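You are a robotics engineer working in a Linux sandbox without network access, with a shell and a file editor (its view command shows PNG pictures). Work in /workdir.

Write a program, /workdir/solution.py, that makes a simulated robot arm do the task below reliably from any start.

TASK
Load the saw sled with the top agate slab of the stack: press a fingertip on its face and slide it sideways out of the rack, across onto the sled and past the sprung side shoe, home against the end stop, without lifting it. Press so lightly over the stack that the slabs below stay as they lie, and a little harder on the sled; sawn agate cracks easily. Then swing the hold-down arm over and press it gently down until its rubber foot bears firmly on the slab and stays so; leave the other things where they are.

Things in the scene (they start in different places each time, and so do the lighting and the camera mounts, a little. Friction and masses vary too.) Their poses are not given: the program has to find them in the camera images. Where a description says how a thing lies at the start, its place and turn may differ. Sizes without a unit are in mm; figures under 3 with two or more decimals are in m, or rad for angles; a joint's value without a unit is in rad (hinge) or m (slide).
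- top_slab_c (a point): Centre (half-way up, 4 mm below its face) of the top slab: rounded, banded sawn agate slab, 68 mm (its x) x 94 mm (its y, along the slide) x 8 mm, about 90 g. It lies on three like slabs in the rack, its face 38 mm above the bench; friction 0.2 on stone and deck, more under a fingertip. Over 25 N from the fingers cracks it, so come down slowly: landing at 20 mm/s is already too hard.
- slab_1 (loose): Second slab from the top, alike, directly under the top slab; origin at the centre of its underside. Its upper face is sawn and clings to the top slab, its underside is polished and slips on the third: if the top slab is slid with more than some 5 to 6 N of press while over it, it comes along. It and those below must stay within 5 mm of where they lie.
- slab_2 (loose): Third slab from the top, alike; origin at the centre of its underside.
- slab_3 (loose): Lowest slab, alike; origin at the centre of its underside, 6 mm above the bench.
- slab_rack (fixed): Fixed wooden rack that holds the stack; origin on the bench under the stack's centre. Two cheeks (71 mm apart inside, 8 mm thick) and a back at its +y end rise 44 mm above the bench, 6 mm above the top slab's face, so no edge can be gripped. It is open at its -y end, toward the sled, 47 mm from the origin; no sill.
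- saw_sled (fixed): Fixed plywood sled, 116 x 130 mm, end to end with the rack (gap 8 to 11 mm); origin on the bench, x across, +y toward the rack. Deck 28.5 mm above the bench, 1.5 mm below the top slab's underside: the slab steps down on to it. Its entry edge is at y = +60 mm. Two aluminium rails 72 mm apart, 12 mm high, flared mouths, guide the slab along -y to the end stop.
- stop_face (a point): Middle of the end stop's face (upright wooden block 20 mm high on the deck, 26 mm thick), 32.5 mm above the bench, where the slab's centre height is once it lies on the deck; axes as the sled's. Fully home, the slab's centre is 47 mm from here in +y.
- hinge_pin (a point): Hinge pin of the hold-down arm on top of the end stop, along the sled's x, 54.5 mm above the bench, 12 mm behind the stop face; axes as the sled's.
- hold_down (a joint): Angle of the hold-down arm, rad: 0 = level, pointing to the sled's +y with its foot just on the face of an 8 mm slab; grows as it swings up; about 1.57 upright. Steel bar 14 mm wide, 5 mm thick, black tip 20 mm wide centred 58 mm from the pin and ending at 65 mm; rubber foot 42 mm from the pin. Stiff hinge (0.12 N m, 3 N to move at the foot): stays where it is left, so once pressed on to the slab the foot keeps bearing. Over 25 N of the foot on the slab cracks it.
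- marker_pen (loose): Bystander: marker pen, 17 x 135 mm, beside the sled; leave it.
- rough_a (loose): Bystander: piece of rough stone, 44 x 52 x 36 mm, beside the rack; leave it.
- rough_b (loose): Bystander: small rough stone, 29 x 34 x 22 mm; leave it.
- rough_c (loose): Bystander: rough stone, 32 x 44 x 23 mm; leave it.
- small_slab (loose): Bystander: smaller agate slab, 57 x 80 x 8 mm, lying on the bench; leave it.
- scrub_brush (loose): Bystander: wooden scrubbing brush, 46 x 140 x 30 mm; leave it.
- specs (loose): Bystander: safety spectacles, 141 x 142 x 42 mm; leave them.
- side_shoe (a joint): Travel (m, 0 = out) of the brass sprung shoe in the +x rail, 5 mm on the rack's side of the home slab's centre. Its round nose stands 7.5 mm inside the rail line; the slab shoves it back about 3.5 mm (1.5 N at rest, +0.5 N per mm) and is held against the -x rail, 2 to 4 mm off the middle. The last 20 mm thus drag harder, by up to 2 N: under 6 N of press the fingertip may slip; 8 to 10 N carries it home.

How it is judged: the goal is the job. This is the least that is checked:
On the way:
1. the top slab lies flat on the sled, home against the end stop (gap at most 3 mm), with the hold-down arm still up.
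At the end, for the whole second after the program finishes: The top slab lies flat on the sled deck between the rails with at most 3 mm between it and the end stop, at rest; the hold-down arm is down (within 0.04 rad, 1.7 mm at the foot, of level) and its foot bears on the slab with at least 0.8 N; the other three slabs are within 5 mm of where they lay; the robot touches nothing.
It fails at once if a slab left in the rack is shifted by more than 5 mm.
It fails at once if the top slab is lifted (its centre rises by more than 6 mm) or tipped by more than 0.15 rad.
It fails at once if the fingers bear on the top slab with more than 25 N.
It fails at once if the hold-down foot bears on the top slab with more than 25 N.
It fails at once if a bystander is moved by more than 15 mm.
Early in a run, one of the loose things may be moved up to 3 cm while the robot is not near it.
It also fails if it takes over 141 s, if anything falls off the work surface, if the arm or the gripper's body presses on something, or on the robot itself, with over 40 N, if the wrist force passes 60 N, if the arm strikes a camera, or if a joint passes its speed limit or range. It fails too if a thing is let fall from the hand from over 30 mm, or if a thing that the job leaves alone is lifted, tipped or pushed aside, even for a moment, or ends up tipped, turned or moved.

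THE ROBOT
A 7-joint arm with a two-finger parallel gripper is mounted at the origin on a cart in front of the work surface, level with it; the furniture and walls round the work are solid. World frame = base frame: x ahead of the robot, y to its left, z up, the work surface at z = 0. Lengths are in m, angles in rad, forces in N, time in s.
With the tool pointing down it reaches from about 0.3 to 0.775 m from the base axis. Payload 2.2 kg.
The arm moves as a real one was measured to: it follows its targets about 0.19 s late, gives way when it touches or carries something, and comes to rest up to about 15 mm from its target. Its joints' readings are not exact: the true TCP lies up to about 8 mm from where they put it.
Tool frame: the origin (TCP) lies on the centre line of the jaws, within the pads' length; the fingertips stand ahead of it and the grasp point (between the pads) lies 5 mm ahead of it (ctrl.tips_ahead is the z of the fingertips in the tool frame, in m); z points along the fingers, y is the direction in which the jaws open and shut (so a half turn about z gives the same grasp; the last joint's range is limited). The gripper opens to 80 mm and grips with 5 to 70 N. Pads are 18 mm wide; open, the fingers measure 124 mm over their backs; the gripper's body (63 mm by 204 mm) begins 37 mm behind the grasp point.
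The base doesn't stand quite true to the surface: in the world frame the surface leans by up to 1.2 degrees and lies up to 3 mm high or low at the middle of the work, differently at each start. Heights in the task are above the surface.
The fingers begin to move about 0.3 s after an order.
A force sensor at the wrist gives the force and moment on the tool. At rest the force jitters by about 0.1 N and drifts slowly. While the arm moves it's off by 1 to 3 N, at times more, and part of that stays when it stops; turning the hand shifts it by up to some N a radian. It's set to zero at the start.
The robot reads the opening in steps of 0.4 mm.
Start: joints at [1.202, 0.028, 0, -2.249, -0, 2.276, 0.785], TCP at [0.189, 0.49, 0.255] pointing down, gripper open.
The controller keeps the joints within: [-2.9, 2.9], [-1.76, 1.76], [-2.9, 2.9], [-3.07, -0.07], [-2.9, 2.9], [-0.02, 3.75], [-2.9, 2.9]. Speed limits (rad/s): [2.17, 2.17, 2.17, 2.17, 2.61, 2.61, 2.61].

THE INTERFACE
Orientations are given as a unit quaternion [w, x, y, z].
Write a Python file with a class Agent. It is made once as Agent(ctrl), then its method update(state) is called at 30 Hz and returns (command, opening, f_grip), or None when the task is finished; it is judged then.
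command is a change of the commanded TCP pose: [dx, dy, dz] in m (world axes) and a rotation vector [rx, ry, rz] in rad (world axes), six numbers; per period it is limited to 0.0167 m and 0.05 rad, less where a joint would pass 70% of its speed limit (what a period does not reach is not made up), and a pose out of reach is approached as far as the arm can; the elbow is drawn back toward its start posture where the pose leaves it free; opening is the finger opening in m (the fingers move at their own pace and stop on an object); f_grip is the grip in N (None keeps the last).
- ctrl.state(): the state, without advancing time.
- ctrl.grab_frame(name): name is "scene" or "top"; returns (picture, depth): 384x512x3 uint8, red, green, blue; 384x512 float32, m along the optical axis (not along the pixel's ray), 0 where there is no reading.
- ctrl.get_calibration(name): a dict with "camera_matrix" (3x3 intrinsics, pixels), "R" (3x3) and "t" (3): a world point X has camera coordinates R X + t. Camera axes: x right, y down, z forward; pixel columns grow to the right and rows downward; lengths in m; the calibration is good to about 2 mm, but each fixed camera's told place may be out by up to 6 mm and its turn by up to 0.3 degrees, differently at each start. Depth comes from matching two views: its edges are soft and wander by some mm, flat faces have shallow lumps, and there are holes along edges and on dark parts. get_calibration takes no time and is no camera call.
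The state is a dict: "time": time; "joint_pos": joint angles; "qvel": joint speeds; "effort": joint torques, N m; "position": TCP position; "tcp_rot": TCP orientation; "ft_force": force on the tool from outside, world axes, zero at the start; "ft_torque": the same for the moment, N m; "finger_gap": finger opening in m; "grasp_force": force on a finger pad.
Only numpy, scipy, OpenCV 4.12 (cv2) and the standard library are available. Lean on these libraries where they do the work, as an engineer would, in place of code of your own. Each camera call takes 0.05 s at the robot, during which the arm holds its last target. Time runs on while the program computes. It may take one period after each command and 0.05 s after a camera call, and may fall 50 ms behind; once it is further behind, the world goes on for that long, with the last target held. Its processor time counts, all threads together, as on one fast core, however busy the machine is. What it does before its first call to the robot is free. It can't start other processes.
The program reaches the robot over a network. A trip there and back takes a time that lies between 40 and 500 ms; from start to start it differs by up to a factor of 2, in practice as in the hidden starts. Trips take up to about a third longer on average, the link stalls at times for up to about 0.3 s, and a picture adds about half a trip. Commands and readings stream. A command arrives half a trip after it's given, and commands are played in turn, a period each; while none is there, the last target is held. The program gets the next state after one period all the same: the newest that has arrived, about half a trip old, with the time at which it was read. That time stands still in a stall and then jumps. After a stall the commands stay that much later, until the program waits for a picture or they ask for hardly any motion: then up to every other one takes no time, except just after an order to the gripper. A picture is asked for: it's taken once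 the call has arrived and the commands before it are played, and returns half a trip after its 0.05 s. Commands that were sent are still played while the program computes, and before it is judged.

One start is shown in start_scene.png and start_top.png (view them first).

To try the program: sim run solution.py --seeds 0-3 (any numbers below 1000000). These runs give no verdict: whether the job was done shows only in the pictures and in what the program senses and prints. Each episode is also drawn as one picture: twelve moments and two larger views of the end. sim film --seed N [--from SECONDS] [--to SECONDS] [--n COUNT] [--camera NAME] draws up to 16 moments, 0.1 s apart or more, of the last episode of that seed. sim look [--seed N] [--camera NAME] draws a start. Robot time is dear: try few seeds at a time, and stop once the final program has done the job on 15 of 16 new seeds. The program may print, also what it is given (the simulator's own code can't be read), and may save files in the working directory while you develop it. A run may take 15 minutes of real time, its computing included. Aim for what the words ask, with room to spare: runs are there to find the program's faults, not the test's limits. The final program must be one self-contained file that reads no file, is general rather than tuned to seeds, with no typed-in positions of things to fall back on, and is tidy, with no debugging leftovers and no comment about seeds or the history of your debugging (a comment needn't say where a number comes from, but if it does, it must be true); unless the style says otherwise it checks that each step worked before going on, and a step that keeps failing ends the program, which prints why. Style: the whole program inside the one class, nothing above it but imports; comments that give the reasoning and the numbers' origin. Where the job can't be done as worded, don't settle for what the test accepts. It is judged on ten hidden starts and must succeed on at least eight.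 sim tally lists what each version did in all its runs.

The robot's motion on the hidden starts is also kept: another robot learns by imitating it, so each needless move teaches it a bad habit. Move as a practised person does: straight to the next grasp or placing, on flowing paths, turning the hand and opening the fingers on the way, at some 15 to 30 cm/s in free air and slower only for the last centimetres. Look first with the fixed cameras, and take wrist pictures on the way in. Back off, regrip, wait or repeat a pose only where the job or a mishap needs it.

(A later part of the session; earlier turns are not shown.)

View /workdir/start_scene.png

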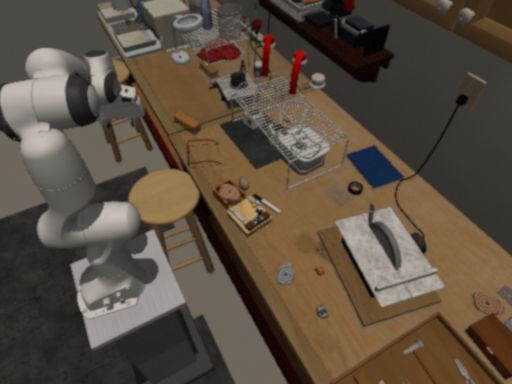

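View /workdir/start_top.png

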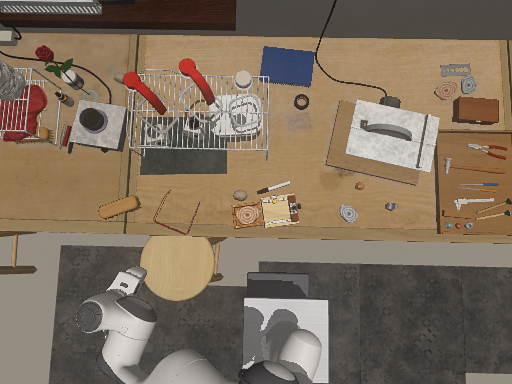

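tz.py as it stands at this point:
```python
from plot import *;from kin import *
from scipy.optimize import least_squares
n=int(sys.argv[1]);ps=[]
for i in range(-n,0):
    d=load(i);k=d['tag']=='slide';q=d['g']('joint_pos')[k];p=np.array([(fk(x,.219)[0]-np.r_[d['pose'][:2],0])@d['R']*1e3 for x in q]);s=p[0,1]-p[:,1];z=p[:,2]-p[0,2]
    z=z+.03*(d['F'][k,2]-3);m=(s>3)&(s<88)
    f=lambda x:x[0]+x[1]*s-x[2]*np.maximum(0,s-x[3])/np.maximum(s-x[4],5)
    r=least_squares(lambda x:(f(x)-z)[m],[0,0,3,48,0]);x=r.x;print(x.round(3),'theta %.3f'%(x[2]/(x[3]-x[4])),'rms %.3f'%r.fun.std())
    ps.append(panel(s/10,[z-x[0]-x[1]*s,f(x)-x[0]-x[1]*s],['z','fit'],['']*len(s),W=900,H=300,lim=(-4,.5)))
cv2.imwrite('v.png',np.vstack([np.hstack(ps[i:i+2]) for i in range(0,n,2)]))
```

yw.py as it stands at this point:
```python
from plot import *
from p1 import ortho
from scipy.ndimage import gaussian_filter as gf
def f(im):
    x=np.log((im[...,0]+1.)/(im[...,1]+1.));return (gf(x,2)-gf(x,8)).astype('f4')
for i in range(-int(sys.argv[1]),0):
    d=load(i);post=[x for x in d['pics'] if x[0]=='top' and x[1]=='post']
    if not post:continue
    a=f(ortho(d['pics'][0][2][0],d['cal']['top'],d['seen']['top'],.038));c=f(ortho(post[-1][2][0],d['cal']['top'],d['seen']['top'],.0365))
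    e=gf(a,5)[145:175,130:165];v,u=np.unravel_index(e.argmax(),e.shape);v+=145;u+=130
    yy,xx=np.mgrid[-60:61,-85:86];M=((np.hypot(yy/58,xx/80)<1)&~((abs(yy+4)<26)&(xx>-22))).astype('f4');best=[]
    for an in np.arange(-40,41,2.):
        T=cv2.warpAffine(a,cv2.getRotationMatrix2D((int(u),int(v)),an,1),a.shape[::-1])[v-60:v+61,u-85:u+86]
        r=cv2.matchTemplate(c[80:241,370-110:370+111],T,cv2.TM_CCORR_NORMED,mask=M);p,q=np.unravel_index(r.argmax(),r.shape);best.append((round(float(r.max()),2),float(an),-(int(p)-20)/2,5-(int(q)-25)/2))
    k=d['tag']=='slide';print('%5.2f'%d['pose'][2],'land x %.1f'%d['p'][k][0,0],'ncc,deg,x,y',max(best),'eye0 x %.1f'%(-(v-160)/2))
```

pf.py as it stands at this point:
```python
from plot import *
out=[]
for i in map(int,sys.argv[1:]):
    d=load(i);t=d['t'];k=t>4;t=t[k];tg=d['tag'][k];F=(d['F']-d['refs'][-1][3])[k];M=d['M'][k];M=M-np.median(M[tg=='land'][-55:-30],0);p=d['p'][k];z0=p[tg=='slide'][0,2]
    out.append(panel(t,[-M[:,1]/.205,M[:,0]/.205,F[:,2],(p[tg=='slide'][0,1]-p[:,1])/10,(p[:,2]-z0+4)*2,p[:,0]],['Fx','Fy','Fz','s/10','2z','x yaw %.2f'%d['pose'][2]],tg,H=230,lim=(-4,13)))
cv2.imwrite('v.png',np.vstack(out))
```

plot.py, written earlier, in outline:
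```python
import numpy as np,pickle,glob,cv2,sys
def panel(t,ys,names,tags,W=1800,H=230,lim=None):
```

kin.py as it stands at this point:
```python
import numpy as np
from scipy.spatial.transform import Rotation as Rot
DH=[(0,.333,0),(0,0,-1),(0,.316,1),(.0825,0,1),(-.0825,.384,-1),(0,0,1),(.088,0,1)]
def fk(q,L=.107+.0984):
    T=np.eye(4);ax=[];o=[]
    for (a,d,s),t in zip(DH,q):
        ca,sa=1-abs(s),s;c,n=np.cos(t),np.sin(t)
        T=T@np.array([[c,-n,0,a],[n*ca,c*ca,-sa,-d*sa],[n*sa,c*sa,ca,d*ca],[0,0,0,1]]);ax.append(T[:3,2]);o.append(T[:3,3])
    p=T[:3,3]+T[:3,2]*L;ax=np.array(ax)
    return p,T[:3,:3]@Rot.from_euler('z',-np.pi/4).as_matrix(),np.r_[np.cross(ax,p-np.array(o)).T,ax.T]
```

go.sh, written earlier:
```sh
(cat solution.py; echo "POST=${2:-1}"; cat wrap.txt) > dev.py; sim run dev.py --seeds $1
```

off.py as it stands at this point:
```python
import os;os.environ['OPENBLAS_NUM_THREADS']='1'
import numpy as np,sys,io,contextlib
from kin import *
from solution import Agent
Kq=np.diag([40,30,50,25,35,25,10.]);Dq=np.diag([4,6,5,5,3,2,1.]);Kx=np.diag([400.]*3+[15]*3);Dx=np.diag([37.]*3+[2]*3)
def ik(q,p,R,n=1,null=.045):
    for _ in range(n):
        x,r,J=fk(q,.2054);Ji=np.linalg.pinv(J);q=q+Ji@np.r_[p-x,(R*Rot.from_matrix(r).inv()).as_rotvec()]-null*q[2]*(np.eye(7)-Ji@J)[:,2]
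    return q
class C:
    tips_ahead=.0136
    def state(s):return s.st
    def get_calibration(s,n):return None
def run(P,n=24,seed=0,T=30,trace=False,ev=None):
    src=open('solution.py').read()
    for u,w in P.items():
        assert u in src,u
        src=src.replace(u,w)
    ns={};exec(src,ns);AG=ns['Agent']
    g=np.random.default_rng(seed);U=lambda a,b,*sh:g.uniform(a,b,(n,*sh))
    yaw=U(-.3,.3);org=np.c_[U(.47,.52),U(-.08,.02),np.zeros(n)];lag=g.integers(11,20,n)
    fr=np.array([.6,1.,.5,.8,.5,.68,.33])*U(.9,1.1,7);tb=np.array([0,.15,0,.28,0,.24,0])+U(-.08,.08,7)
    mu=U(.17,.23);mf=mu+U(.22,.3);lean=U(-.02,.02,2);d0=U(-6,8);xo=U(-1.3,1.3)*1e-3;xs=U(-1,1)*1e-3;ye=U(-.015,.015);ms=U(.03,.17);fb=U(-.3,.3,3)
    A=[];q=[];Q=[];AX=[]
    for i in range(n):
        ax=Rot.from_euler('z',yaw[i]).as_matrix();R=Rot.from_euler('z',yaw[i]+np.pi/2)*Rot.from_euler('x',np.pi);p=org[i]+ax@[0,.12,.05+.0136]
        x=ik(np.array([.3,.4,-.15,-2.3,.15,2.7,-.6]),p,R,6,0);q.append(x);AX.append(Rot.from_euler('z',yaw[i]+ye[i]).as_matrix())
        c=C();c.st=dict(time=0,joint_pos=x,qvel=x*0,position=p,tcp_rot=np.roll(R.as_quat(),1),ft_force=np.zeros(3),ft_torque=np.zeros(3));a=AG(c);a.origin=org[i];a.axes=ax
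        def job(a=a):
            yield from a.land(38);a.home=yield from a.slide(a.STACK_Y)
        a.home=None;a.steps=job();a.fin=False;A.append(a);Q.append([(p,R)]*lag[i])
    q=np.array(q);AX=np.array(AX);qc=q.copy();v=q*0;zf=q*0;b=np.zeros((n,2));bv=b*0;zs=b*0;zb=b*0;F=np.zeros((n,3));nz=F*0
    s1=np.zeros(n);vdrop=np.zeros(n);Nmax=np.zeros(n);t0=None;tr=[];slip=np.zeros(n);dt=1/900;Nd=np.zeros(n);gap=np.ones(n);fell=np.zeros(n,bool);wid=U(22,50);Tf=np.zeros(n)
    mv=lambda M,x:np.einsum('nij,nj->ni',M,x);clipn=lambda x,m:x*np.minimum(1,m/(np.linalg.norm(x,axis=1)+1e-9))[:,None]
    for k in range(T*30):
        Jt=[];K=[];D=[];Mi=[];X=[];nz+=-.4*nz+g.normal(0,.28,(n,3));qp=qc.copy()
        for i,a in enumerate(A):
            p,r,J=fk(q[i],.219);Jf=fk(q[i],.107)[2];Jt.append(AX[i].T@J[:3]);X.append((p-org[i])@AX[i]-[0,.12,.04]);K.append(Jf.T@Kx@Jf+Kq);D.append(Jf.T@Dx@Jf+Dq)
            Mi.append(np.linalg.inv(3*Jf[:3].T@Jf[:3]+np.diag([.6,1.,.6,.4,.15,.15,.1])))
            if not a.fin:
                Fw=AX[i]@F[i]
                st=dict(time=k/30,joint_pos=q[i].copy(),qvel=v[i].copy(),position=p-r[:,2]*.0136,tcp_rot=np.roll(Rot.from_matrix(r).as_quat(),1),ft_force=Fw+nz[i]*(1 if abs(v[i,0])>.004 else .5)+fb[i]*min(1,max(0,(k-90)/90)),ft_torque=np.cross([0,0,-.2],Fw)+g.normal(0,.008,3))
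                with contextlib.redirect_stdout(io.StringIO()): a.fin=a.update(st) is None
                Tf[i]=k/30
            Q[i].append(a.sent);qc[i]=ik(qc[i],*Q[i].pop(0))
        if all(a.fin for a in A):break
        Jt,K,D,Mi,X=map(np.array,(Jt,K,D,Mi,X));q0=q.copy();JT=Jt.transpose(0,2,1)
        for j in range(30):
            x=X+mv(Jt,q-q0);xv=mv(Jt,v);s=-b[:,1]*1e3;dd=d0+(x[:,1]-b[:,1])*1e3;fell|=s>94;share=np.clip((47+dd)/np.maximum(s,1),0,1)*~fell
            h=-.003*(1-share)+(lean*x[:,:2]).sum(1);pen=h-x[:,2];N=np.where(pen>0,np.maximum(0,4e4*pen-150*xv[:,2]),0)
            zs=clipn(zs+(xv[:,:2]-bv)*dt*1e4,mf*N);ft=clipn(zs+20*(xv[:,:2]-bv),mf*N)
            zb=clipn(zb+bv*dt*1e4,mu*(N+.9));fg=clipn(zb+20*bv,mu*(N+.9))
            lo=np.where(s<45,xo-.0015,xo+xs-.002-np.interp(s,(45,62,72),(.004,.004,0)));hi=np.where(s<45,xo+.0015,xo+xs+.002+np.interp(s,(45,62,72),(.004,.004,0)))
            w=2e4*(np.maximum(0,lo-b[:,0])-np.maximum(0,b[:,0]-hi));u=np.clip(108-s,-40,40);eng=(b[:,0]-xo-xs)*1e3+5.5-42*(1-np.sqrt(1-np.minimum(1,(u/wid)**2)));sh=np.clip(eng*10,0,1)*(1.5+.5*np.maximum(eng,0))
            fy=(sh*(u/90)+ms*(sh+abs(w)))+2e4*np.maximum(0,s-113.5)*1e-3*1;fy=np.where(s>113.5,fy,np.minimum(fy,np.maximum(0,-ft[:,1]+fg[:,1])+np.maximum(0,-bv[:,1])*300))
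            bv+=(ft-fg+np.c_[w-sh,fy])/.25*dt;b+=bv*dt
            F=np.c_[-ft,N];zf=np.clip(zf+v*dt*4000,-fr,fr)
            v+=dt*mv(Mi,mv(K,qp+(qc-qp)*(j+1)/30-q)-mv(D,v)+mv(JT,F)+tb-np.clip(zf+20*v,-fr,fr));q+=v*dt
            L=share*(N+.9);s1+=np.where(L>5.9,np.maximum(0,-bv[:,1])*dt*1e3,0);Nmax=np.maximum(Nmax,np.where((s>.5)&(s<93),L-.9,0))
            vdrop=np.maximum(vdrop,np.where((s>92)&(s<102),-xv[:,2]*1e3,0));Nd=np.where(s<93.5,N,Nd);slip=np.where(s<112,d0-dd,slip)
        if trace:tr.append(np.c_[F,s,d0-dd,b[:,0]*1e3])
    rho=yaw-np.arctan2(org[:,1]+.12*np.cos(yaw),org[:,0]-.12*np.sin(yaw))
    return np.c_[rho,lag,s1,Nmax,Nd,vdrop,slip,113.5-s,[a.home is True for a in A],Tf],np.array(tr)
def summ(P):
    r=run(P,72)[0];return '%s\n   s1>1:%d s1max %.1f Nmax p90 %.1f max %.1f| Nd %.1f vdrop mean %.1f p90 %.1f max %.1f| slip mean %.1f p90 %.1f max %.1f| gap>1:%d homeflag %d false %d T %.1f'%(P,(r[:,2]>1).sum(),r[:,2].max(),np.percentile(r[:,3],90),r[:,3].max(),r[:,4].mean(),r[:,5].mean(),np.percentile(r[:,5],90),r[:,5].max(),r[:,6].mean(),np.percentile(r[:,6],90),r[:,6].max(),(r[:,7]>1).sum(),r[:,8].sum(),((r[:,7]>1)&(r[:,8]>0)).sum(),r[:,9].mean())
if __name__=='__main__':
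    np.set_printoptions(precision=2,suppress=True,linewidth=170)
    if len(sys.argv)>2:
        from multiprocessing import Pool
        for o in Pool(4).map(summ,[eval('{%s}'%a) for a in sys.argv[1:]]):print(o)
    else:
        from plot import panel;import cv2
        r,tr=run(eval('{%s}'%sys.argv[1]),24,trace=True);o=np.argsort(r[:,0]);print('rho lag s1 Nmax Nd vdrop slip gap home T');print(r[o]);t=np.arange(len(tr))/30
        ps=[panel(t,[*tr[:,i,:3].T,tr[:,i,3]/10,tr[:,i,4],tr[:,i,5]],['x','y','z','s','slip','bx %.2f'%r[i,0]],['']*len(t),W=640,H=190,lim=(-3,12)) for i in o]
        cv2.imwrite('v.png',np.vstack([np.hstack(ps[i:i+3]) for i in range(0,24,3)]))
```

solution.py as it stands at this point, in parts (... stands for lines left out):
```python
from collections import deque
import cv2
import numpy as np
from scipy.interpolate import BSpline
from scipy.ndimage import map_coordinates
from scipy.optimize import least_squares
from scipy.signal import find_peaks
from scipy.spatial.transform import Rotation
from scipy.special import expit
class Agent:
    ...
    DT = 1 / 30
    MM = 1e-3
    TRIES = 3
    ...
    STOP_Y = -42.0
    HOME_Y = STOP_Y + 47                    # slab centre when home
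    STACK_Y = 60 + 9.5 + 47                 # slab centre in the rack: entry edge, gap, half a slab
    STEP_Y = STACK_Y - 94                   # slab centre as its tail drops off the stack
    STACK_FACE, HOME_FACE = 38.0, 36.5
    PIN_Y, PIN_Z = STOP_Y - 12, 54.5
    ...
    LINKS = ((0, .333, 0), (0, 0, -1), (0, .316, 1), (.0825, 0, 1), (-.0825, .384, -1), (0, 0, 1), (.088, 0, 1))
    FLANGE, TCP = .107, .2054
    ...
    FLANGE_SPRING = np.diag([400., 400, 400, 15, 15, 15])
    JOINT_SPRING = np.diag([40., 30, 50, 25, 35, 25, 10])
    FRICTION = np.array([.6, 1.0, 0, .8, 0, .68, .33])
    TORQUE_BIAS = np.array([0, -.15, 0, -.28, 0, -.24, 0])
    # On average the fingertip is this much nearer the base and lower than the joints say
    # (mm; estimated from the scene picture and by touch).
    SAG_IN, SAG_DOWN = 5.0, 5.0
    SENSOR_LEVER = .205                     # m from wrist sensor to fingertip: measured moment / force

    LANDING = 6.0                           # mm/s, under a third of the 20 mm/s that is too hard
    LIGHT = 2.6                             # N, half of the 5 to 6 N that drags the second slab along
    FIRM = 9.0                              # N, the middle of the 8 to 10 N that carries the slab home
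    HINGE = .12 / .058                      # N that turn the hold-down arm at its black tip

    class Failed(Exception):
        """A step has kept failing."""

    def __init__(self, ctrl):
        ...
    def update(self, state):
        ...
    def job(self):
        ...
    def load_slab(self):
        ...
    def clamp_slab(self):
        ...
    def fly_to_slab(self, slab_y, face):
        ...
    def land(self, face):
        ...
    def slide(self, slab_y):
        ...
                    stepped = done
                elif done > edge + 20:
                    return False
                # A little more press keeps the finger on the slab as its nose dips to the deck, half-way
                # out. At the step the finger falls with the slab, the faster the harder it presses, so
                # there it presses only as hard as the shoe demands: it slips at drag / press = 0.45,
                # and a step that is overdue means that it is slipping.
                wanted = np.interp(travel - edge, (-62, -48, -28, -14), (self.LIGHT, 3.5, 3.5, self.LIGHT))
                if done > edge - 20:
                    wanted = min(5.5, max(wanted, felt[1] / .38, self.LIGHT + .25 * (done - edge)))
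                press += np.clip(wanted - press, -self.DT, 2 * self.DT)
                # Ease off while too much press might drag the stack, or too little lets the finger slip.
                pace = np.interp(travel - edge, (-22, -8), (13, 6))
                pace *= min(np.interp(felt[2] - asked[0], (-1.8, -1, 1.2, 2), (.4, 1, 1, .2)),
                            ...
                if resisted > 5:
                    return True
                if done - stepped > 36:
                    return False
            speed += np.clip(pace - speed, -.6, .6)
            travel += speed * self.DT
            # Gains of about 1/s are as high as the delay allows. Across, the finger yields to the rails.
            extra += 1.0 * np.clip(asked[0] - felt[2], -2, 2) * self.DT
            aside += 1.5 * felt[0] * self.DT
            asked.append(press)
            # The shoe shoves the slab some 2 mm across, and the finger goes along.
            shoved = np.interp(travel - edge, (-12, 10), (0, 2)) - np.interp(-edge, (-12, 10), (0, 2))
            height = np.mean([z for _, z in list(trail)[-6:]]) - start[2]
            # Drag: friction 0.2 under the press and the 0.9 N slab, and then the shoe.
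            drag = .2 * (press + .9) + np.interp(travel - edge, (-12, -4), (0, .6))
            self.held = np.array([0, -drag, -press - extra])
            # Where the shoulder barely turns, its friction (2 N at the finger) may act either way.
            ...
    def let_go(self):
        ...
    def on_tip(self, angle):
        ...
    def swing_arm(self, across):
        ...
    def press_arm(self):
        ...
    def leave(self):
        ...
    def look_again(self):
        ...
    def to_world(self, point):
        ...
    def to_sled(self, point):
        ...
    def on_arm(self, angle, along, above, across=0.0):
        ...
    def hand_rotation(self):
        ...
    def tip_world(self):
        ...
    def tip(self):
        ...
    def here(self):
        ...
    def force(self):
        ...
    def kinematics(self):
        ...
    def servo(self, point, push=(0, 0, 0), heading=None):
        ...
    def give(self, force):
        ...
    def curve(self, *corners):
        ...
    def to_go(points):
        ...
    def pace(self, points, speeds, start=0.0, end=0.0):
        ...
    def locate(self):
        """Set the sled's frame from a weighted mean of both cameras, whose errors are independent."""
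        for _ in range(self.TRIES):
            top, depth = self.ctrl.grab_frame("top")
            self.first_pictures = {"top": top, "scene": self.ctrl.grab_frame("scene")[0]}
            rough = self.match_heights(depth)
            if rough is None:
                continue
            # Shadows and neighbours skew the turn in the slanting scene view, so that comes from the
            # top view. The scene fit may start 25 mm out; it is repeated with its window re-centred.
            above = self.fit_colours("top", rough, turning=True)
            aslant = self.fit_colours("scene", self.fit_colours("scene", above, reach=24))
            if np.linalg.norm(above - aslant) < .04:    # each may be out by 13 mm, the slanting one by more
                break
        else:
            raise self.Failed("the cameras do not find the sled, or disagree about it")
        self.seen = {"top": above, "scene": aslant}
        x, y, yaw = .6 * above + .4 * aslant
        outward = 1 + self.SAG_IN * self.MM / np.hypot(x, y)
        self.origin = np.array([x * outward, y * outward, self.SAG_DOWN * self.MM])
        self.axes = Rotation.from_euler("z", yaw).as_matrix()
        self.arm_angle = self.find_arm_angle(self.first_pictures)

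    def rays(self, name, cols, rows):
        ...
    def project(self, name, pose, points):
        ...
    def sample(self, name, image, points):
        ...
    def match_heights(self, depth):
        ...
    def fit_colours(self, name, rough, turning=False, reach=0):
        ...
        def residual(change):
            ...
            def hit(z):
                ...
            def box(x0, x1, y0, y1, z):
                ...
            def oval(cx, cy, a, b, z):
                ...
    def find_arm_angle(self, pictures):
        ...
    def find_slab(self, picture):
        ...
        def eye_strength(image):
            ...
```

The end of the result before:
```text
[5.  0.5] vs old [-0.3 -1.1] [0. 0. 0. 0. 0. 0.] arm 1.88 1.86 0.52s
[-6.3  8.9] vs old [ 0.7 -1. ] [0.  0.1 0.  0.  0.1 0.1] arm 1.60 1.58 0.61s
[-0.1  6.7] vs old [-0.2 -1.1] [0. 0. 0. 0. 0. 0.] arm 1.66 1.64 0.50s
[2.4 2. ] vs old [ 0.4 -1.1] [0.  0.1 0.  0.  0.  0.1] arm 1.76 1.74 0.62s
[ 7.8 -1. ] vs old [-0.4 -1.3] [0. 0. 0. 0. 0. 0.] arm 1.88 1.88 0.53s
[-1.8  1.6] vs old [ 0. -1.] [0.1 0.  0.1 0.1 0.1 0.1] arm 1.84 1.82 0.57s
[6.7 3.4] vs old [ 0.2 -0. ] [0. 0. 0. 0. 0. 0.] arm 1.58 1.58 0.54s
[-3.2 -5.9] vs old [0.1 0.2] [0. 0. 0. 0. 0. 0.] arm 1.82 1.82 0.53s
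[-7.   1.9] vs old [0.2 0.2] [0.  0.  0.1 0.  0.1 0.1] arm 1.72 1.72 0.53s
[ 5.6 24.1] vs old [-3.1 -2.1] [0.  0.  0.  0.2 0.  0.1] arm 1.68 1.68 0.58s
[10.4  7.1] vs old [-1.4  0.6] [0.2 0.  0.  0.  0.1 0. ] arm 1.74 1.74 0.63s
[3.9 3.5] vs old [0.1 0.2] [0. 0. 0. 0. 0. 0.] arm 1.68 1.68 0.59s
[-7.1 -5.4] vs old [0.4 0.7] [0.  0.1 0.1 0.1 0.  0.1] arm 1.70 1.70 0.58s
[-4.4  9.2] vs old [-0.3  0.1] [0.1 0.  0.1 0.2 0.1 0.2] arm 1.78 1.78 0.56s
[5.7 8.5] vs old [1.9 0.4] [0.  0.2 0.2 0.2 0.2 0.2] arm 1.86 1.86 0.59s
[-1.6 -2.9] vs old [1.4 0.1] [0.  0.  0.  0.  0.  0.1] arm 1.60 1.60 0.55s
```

```bash
cd /workdir; sed -i 's/x, y, yaw = .6 \* above + .4 \* aslant/x, y, yaw = (above + aslant) \/ 2/; s/from a weighted mean of both cameras/from the mean of both cameras/' solution.py; md5sum solution.py; awk 'length>120{print FILENAME": "FNR}' solution.py; sh go.sh 200-207 1 | grep -v drawn; python ev.py 8 s; mv v.png w.png; python tz.py 8 | grep -o 'theta.*' | xargs; python yw.py 8; sed -i 's/H=230/H=200/' pf.py; python pf.py -8 -7 -6 -5 -4 -3 -2 -1
```

View /workdir/v.png

View /workdir/w.png

```text
30c887c6e165162928cf5cfdc22043ce  solution.py
seed 200: ran (37.89 s, 0.57 s of it while the program computed)
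  peaks (forces smoothed over 0.04 s; joint_speed as a share of its limit): {'wrist_N': 10.57, 'joint_speed': 0.39}
  printed:
    yaw 0.294 apart [-3.9 -5.1  0. ]
    slide from 116.5 land [  2.2 123.7  40.7] end [-4.5  0.4 38.4] home True
    arm 1.50 level err -0.26 [-1.1  0.3  7.5] True
    finished at 33.2
seed 201: ran (35.9 s, 0.68 s of it while the program computed)
  peaks (forces smoothed over 0.04 s; joint_speed as a share of its limit): {'wrist_N': 11.76, 'joint_speed': 0.34}
  printed:
    yaw 0.053 apart [-0.6  8.7  0. ]
    slide from 116.5 land [  2.9 117.7  37.1] end [-3.5 -3.3 32.3] home True
    arm 1.64 level err -0.30 [-1.3 -0.1  7.3] True
    finished at 31.5
seed 202: ran (40.3 s, 0.63 s of it while the program computed)
  peaks (forces smoothed over 0.04 s; joint_speed as a share of its limit): {'wrist_N': 10.71, 'joint_speed': 0.36}
  printed:
    yaw 0.123 apart [8.9 7.  0. ]
    slide from 116.5 land [  2.8 116.2  37. ] end [-5.6 -9.2 33.3] home True
    arm 1.68 level err -0.21 [-1.2  0.5  7.5] True
    finished at 35.5
seed 203: ran (35.67 s, 0.59 s of it while the program computed)
  peaks (forces smoothed over 0.04 s; joint_speed as a share of its limit): {'wrist_N': 11.57, 'joint_speed': 0.31}
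  printed:
    yaw -0.168 apart [-10.3  12.7   0. ]
    slide from 116.5 land [  3.2 118.6  39.8] end [-1.8 -3.3 37. ] home True
    arm 1.62 level err -0.39 [-1.5 -0.6  7.4] True
    finished at 31.1
seed 204: ran (35.76 s, 0.61 s of it while the program computed)
  peaks (forces smoothed over 0.04 s; joint_speed as a share of its limit): {'wrist_N': 10.85, 'joint_speed': 0.3}
  printed:
    yaw -0.175 apart [2.6 1.  0. ]
    slide from 116.5 land [  3.2 119.8  41.1] end [-4.2 -5.7 36.6] home True
    arm 1.60 level err -0.30 [-1.8 -0.2  7.4] True
    finished at 31.2
seed 205: ran (34.83 s, 0.57 s of it while the program computed)
  peaks (forces smoothed over 0.04 s; joint_speed as a share of its limit): {'wrist_N': 11.94, 'joint_speed': 0.32}
  printed:
    yaw -0.195 apart [0.2 0.1 0. ]
    slide from 116.5 land [  2.9 120.9  38.9] end [-0.8 -2.1 35.1] home True
    arm 1.58 level err -0.30 [-1.3  0.3  7.3] True
    finished at 30.9
seed 206: ran (36.95 s, 0.64 s of it while the program computed)
  peaks (forces smoothed over 0.04 s; joint_speed as a share of its limit): {'wrist_N': 10.78, 'joint_speed': 0.33}
  printed:
    yaw -0.097 apart [-0.1  3.8  0. ]
    slide from 116.5 land [  3.4 115.5  35.8] end [-4.1 -5.8 32.4] home True
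    arm 1.70 level err -0.25 [-1.3 -0.1  7.2] True
    finished at 32.5
seed 207: ran (35.04 s, 0.62 s of it while the program computed)
  peaks (forces smoothed over 0.04 s; joint_speed as a share of its limit): {'wrist_N': 10.88, 'joint_speed': 0.37}
  printed:
    yaw 0.048 apart [-11.8   2.5   0. ]
    slide from 116.5 land [  3.  115.3  42.6] end [-3.2 -0.2 39.4] home True
    arm 1.74 level err -0.31 [-1.9  0.2  7.3] True
    finished at 30.5
8 run
T 31.1 yaw -0.17 land z 44.8| N stack max 3.8 min 2.1| drop at 98 N 2.6 h 1.09 v 11 peak 3| Nmax 11.2 slab1 [-0.5  0.5] 0.97 top-home [-3.   3.5] 0.16
T 31.5 yaw  0.05 land z 42.1| N stack max 3.8 min 2.0| drop at 94 N 2.5 h 1.29 v 10 peak 3| Nmax 11.2 slab1 [-1.  1.] 0.94 top-home [-3.5  4. ] 0.41
T 33.2 yaw  0.29 land z 45.7| N stack max 4.4 min 0.9| drop at 106 N 4.2 h 1.15 v 24 peak 7| Nmax 10.1 slab1 [ -0.5 -11. ] 0.9 top-home [-3.5 -1.5] 0.46
T 35.5 yaw  0.12 land z 42.0| N stack max 4.0 min 0.5| drop at 100 N 5.7 h 1.00 v 20 peak 5| Nmax 9.8 slab1 [ 0. -1.] 0.96 top-home [-4.5  1. ] 0.39
T 31.1 yaw -0.18 land z 46.1| N stack max 3.9 min 2.0| drop at 98 N 2.5 h 1.07 v 10 peak 3| Nmax 10.5 slab1 [ 0.  -1.5] 0.95 top-home [-3.5  0. ] 0.27
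T 30.8 yaw -0.20 land z 43.9| N stack max 3.8 min 2.1| drop at 95 N 2.2 h 1.30 v 9 peak 2| Nmax 11.7 slab1 [0.5 0. ] 0.98 top-home [-1.5  1.5] 0.3
T 32.4 yaw -0.10 land z 40.8| N stack max 3.3 min 1.8| drop at 96 N 4.1 h 1.03 v 10 peak 4| Nmax 10.3 slab1 [ 0.5 -0.5] 0.97 top-home [-3.   0.5] 0.42
T 30.5 yaw  0.05 land z 47.6| N stack max 3.6 min 1.6| drop at 93 N 3.0 h 1.22 v 19 peak 6| Nmax 10.1 slab1 [-0.5  2. ] 0.93 top-home [-2.5  4. ] 0.41
theta 0.058 rms 0.028 theta 0.064 rms 0.019 theta 0.062 rms 0.030 theta 0.091 rms 0.011 theta 0.074 rms 0.023 theta 0.058 rms 0.020 theta 0.082 rms 0.017 theta 0.055 rms 0.016
-0.17 land x 3.2 ncc,deg,x,y (0.84, -26.0, -3.0, 6.0) eye0 x -0.5
 0.05 land x 2.9 ncc,deg,x,y (0.88, -20.0, -3.5, 6.5) eye0 x 0.0
 0.29 land x 2.1 ncc,deg,x,y (0.85, -24.0, -2.5, 6.5) eye0 x 1.0
 0.12 land x 2.8 ncc,deg,x,y (0.85, -16.0, -3.5, 6.0) eye0 x 1.0
-0.18 land x 3.1 ncc,deg,x,y (0.81, -20.0, -3.5, 6.0) eye0 x 0.0
-0.20 land x 2.9 ncc,deg,x,y (0.85, -20.0, -2.5, 7.0) eye0 x -1.0
-0.10 land x 3.4 ncc,deg,x,y (0.86, -12.0, -2.0, 6.0) eye0 x 1.0
 0.05 land x 3.0 ncc,deg,x,y (0.88, -10.0, -2.5, 6.5) eye0 x 0.0
```

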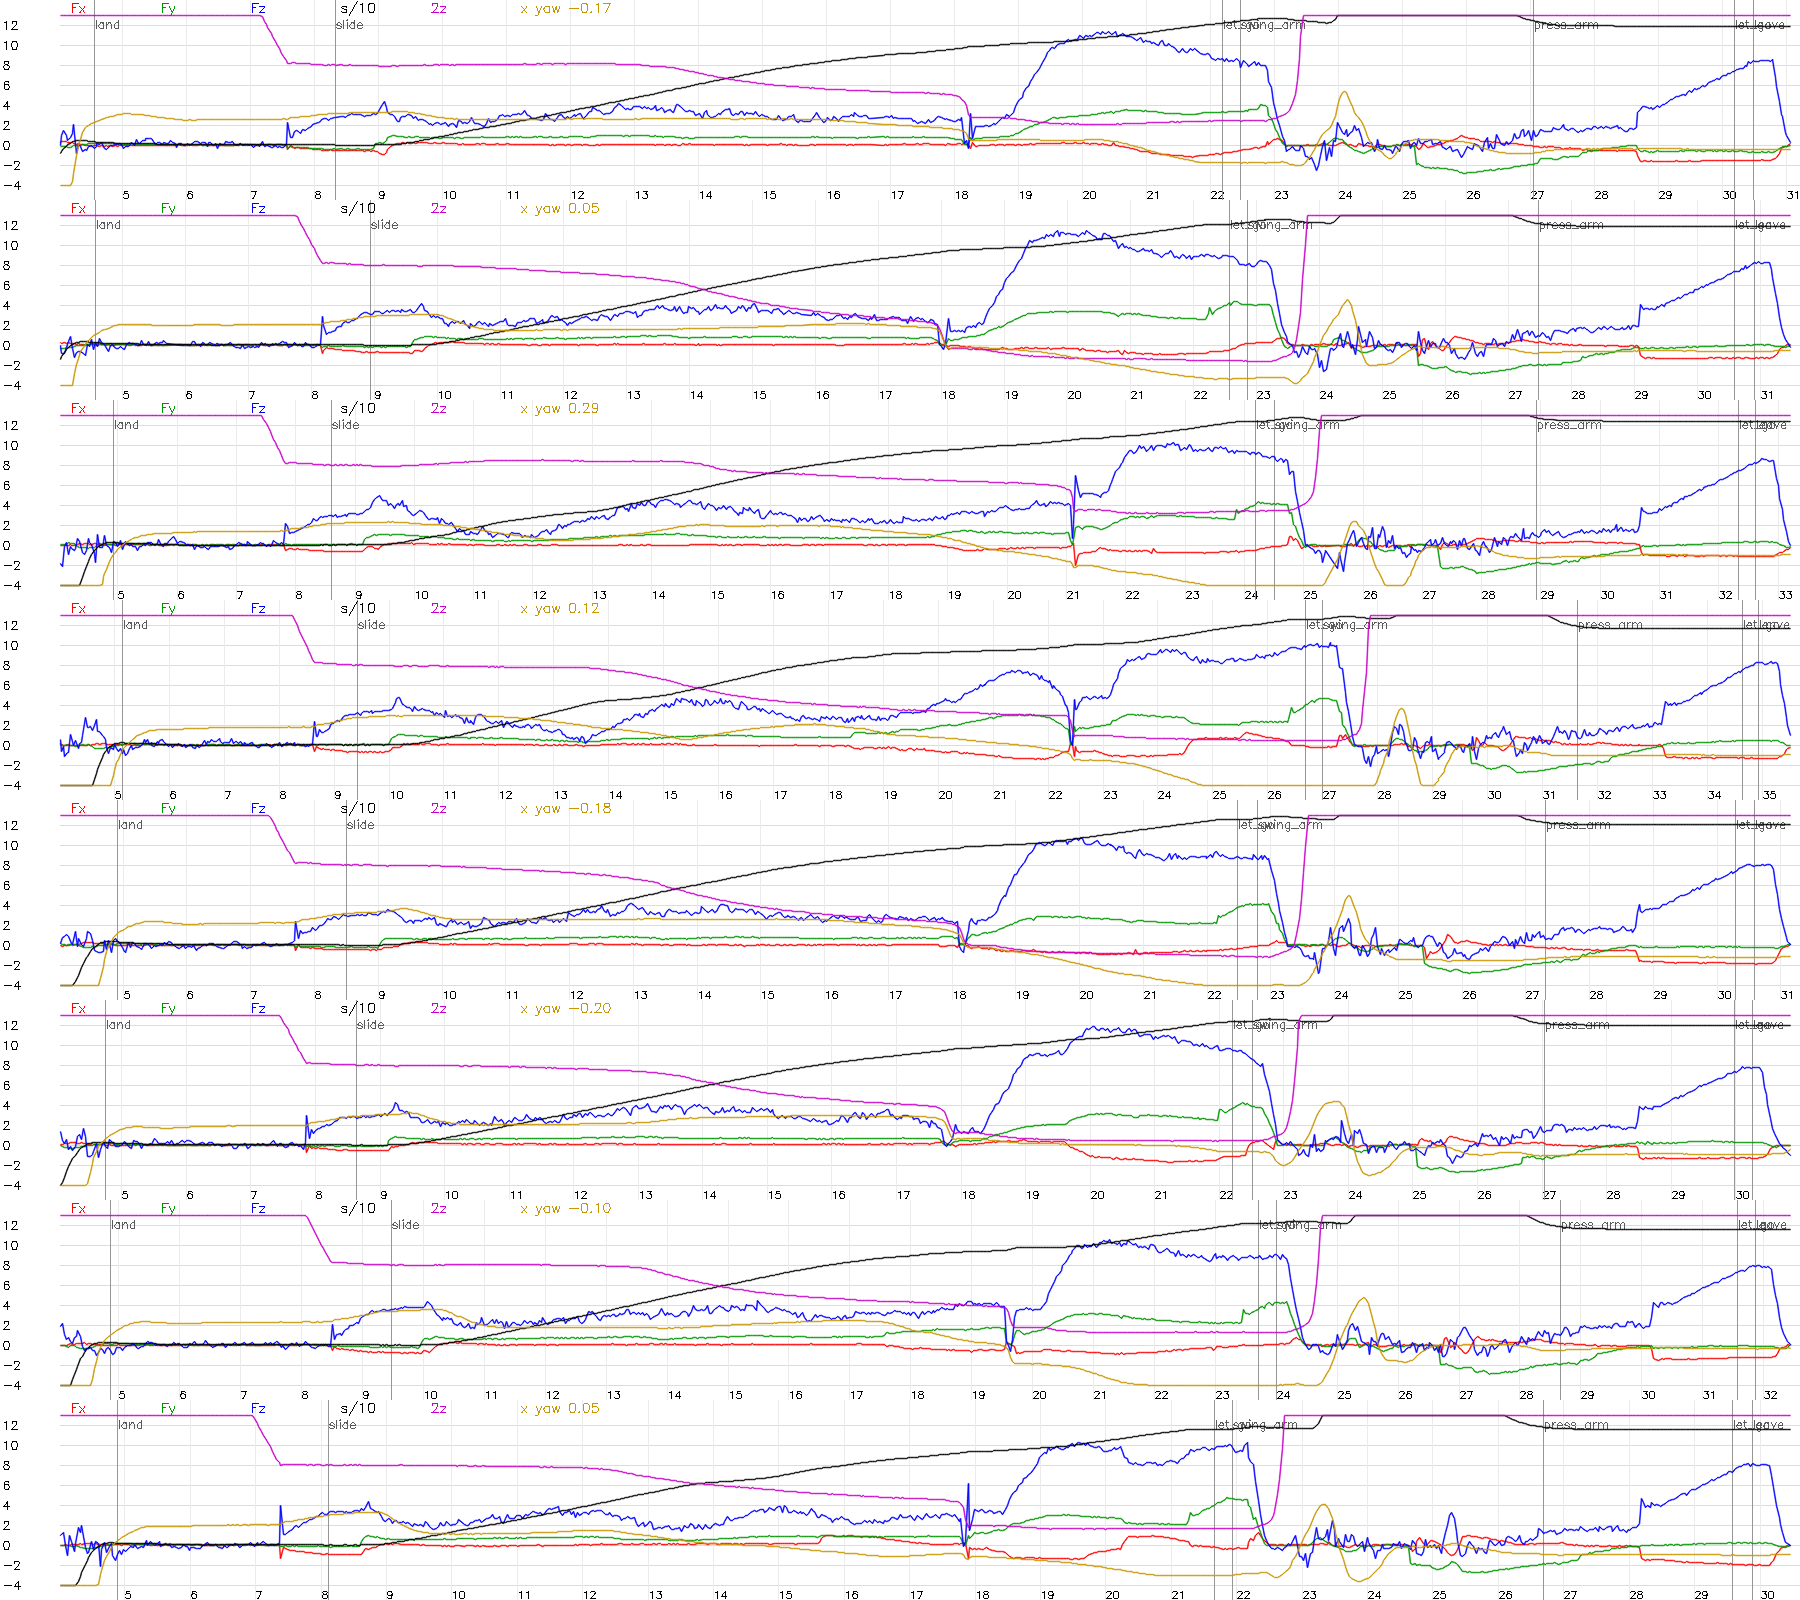

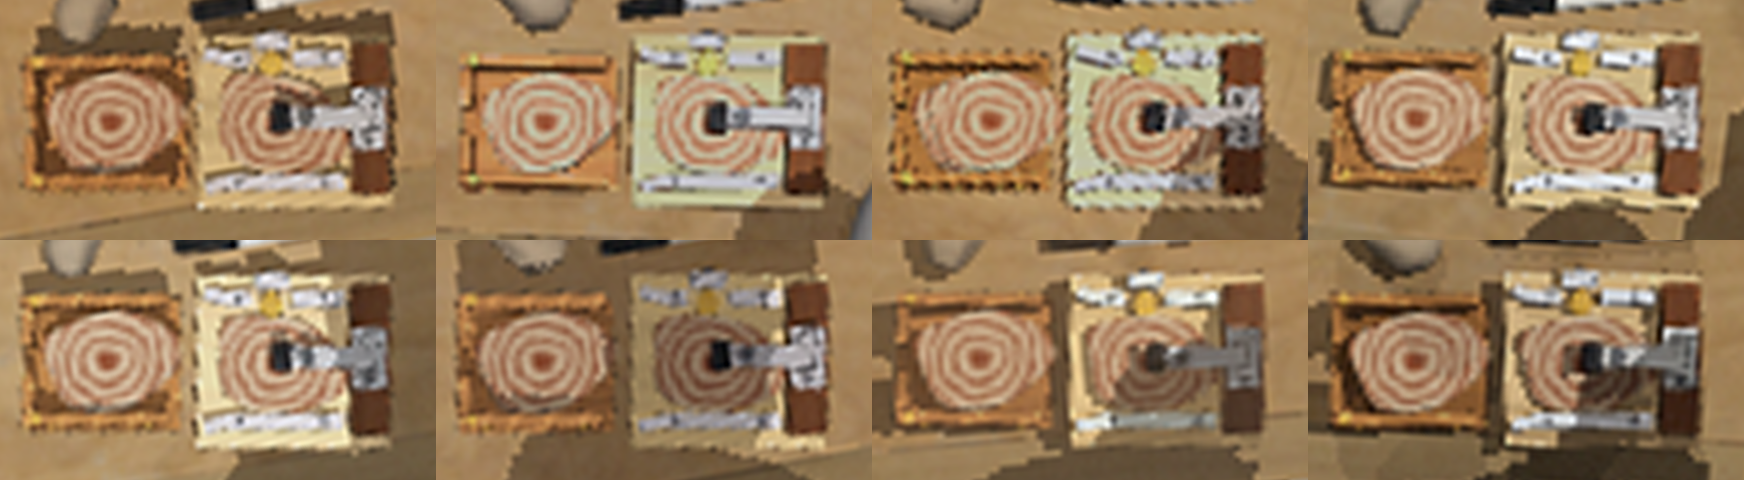

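```bash
cd /workdir; cat > dd.py <<'E'
from plot import *;from kin import *
from scipy.ndimage import gaussian_filter1d as gf
ps=[]
for i in map(int,sys.argv[1:]):
    d=load(i);k=d['tag']=='slide';q=d['g']('joint_pos')[k];p=np.array([(fk(x,.219)[0]-np.r_[d['pose'][:2],0])@d['R']*1e3 for x in q]);s=p[0,1]-p[:,1];z=p[:,2]-p[0,2];b=d['refs'][-1][3]
    N=gf(d['F'][k,2]-b[2],2);Fy=d['M'][k,0]/.205-b[1];Fx=-d['M'][k,1]/.205-b[0];z=z+.03*(N-3);s=np.maximum.accumulate(s)
    ps.append(panel(s/10,[Fx,Fy,N,z*2,10*Fy/(N+.9),gf(d['g']('qvel')[k,1],3)*300],['Fx','Fy','N','2z','10mu','q2'],['']*len(s),H=420,lim=(-4,8)))
cv2.imwrite('v.png',np.vstack(ps))
n=len(glob.glob('data/e_*'));o=[]
for i in range(-n+3,0):
    d=load(i);k=np.nonzero(d['tag']=='slide')[0][-1];b=d['refs'][-1][3];r=gf(d['M'][:,0]/.205-b[1],1.5)/gf(d['F'][:,2]-b[2],2).clip(1);o.append((round(float(r[k-16]),2),round(float(r[k+12:k+18].mean()),2)))
print(o)
E
python dd.py -6 -5 -8
```

View /workdir/v.png

```text
[(0.24, 0.47), (0.28, 0.5), (0.22, 0.47), (0.3, 0.46), (0.22, 0.47), (0.2, 0.44), (0.33, 0.47), (0.23, 0.43), (0.2, 0.43), (0.21, 0.45), (0.28, 0.51), (0.23, 0.42), (0.29, 0.45), (0.34, 0.55), (0.2, 0.43), (0.24, 0.47), (0.24, 0.46), (0.18, 0.41), (0.32, 0.51), (0.33, 0.43), (0.3, 0.49), (0.27, 0.48), (0.25, 0.46), (0.25, 0.47), (0.27, 0.46), (0.25, 0.49), (0.25, 0.47)]
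```

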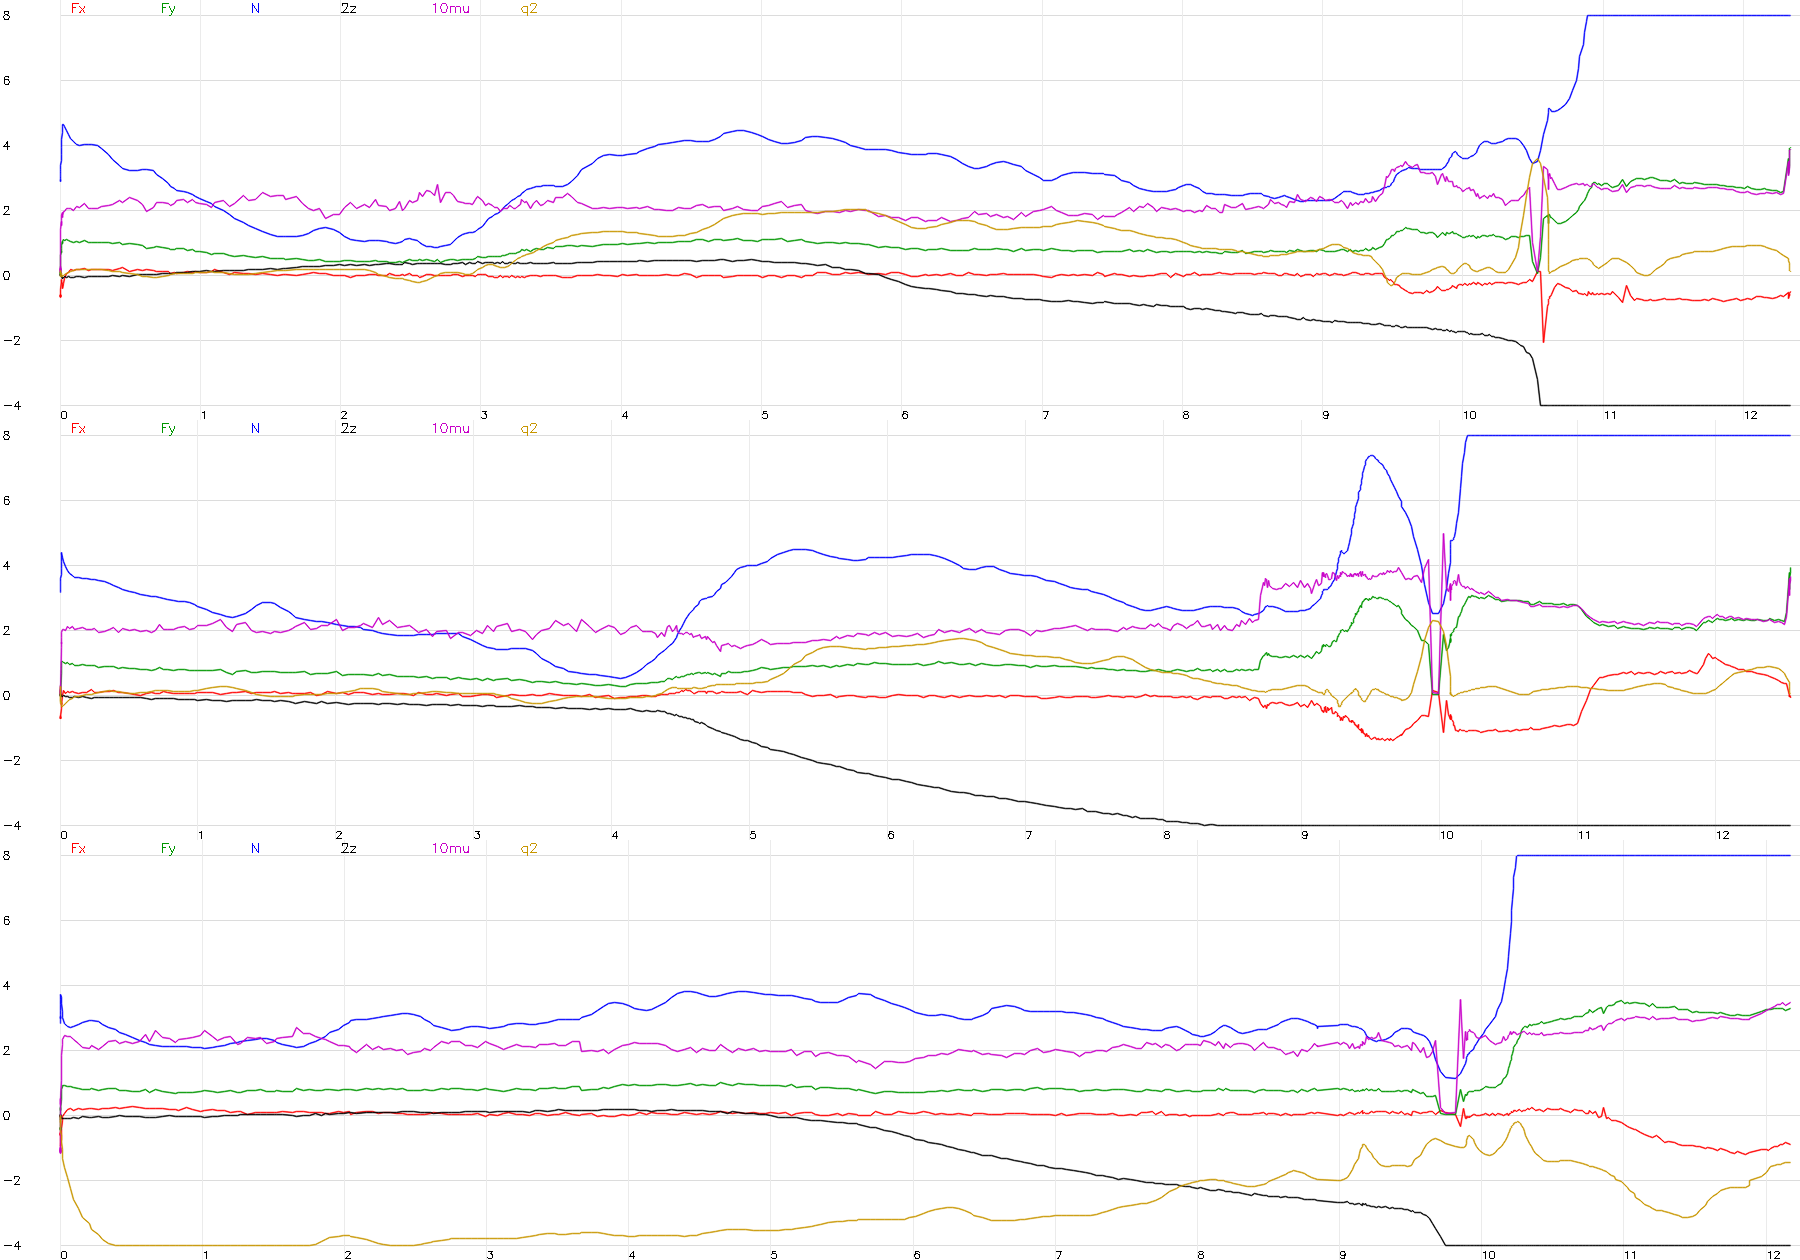

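```bash
cd /workdir; cp solution.py old2.py; python - <<'E'
s=open('solution.py').read()
def rep(a,b):
    global s
    assert a in s,a
    s=s.replace(a,b)
rep("wanted = np.interp(travel - edge, (-62, -48, -28, -14), (self.LIGHT, 3.5, 3.5, self.LIGHT))","wanted = self.LIGHT")
rep("LIGHT = 2.6 ","LIGHT = 2.3 ")
rep("            extra += 1.0 * np.clip(asked[0] - felt[2], -2, 2) * self.DT\n","""            extra += 1.0 * np.clip(asked[0] - felt[2], -2, 2) * self.DT
            if stepped is None:
                extra = min(extra, 0.5 + 2 * (1 - self.drag[1] / self.FRICTION[1]))
""")
open('solution.py','w').write(s)
s=open('off.py').read()
s=s.replace("L>5.9","L>4.2").replace("yaw=U(-.3,.3)","yaw=U(-.15,.32)").replace("(r[:,2]>1).sum()","(r[:,2]>3).sum()").replace("s1>1","s1>3").replace("T=30,","T=34,").replace("run(P,72)","run(P,48)")
open('off.py','w').write(s)
E
python off.py "" "'= 2.3 ':'= 2.6 ','wanted = self.LIGHT':'wanted = np.interp(travel - edge, (-62, -48, -28, -14), (self.LIGHT, 3.5, 3.5, self.LIGHT))','0.5 + 2 *':'9 + 2 *'" "'0.5 + 2 *':'9 + 2 *'" "'= 2.3 ':'= 2.0 '" "'extra += 1.0':'extra += 1.5'" "'(-.04, -1':'(-.1, -1'" "'(13, 6)':'(9, 6)'" "'(-1.8, -1, 1.2, 2), (.4, 1, 1, .2)':'(-1.3, -.6, .5, 1.1), (.25, 1, 1, .15)'" "'LANDING = 6':'LANDING = 4'" "'/ .2) - self':'/ .4) - self'" "'aside += 1.5':'aside += .5'" "'(0, -.035, -.025, 0)':'(0,0,0,0)'"
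```

```text
{}
   s1>3:3 s1max 15.7 Nmax p90 3.5 max 4.1| Nd 3.7 vdrop mean 20.5 p90 29.5 max 33.6| slip mean 8.4 p90 15.9 max 19.1| gap>1:0 homeflag 48 false 0 T 18.2
{'= 2.3 ': '= 2.6 ', 'wanted = self.LIGHT': 'wanted = np.interp(travel - edge, (-62, -48, -28, -14), (self.LIGHT, 3.5, 3.5, self.LIGHT))', '0.5 + 2 *': '9 + 2 *'}
   s1>3:41 s1max 30.4 Nmax p90 4.6 max 5.2| Nd 3.6 vdrop mean 20.3 p90 29.2 max 33.7| slip mean 5.8 p90 11.1 max 14.3| gap>1:0 homeflag 48 false 0 T 17.5
{'0.5 + 2 *': '9 + 2 *'}
   s1>3:3 s1max 15.7 Nmax p90 3.5 max 4.1| Nd 3.8 vdrop mean 20.9 p90 29.9 max 33.6| slip mean 8.4 p90 15.8 max 19.1| gap>1:0 homeflag 48 false 0 T 18.1
{'= 2.3 ': '= 2.0 '}
   s1>3:1 s1max 12.6 Nmax p90 3.2 max 3.7| Nd 3.8 vdrop mean 20.7 p90 29.8 max 36.2| slip mean 10.4 p90 18.7 max 25.6| gap>1:2 homeflag 46 false 0 T 18.7
{'extra += 1.0': 'extra += 1.5'}
   s1>3:5 s1max 16.0 Nmax p90 3.4 max 3.9| Nd 3.7 vdrop mean 20.3 p90 28.7 max 32.6| slip mean 8.3 p90 15.6 max 20.5| gap>1:0 homeflag 48 false 0 T 18.2
{'(-.04, -1': '(-.1, -1'}
   s1>3:3 s1max 13.7 Nmax p90 3.2 max 3.9| Nd 3.8 vdrop mean 19.7 p90 28.1 max 33.2| slip mean 8.7 p90 14.7 max 18.0| gap>1:0 homeflag 48 false 0 T 18.2
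{'(13, 6)': '(9, 6)'}
   s1>3:3 s1max 13.7 Nmax p90 3.4 max 4.0| Nd 3.3 vdrop mean 18.8 p90 27.8 max 32.9| slip mean 6.7 p90 12.7 max 15.0| gap>1:0 homeflag 48 false 0 T 20.7
{'(-1.8, -1, 1.2, 2), (.4, 1, 1, .2)': '(-1.3, -.6, .5, 1.1), (.25, 1, 1, .15)'}
   s1>3:2 s1max 10.1 Nmax p90 3.5 max 4.1| Nd 3.6 vdrop mean 19.8 p90 27.8 max 33.1| slip mean 7.5 p90 14.0 max 16.6| gap>1:0 homeflag 48 false 0 T 19.2
{'LANDING = 6': 'LANDING = 4'}
   s1>3:9 s1max 17.9 Nmax p90 3.6 max 4.2| Nd 3.6 vdrop mean 19.7 p90 28.7 max 31.8| slip mean 7.5 p90 14.5 max 21.1| gap>1:1 homeflag 47 false 0 T 18.7
{'/ .2) - self': '/ .4) - self'}
   s1>3:6 s1max 16.0 Nmax p90 3.6 max 4.4| Nd 3.9 vdrop mean 19.4 p90 28.2 max 33.4| slip mean 8.6 p90 15.7 max 20.0| gap>1:0 homeflag 48 false 0 T 18.3
{'aside += 1.5': 'aside += .5'}
   s1>3:4 s1max 14.5 Nmax p90 3.5 max 4.1| Nd 3.8 vdrop mean 20.3 p90 29.2 max 31.5| slip mean 8.5 p90 16.1 max 18.9| gap>1:0 homeflag 48 false 0 T 18.2
{'(0, -.035, -.025, 0)': '(0,0,0,0)'}
   s1>3:2 s1max 15.7 Nmax p90 3.3 max 4.1| Nd 3.6 vdrop mean 20.2 p90 28.7 max 33.9| slip mean 8.1 p90 15.9 max 20.3| gap>1:0 homeflag 48 false 0 T 18.2
```

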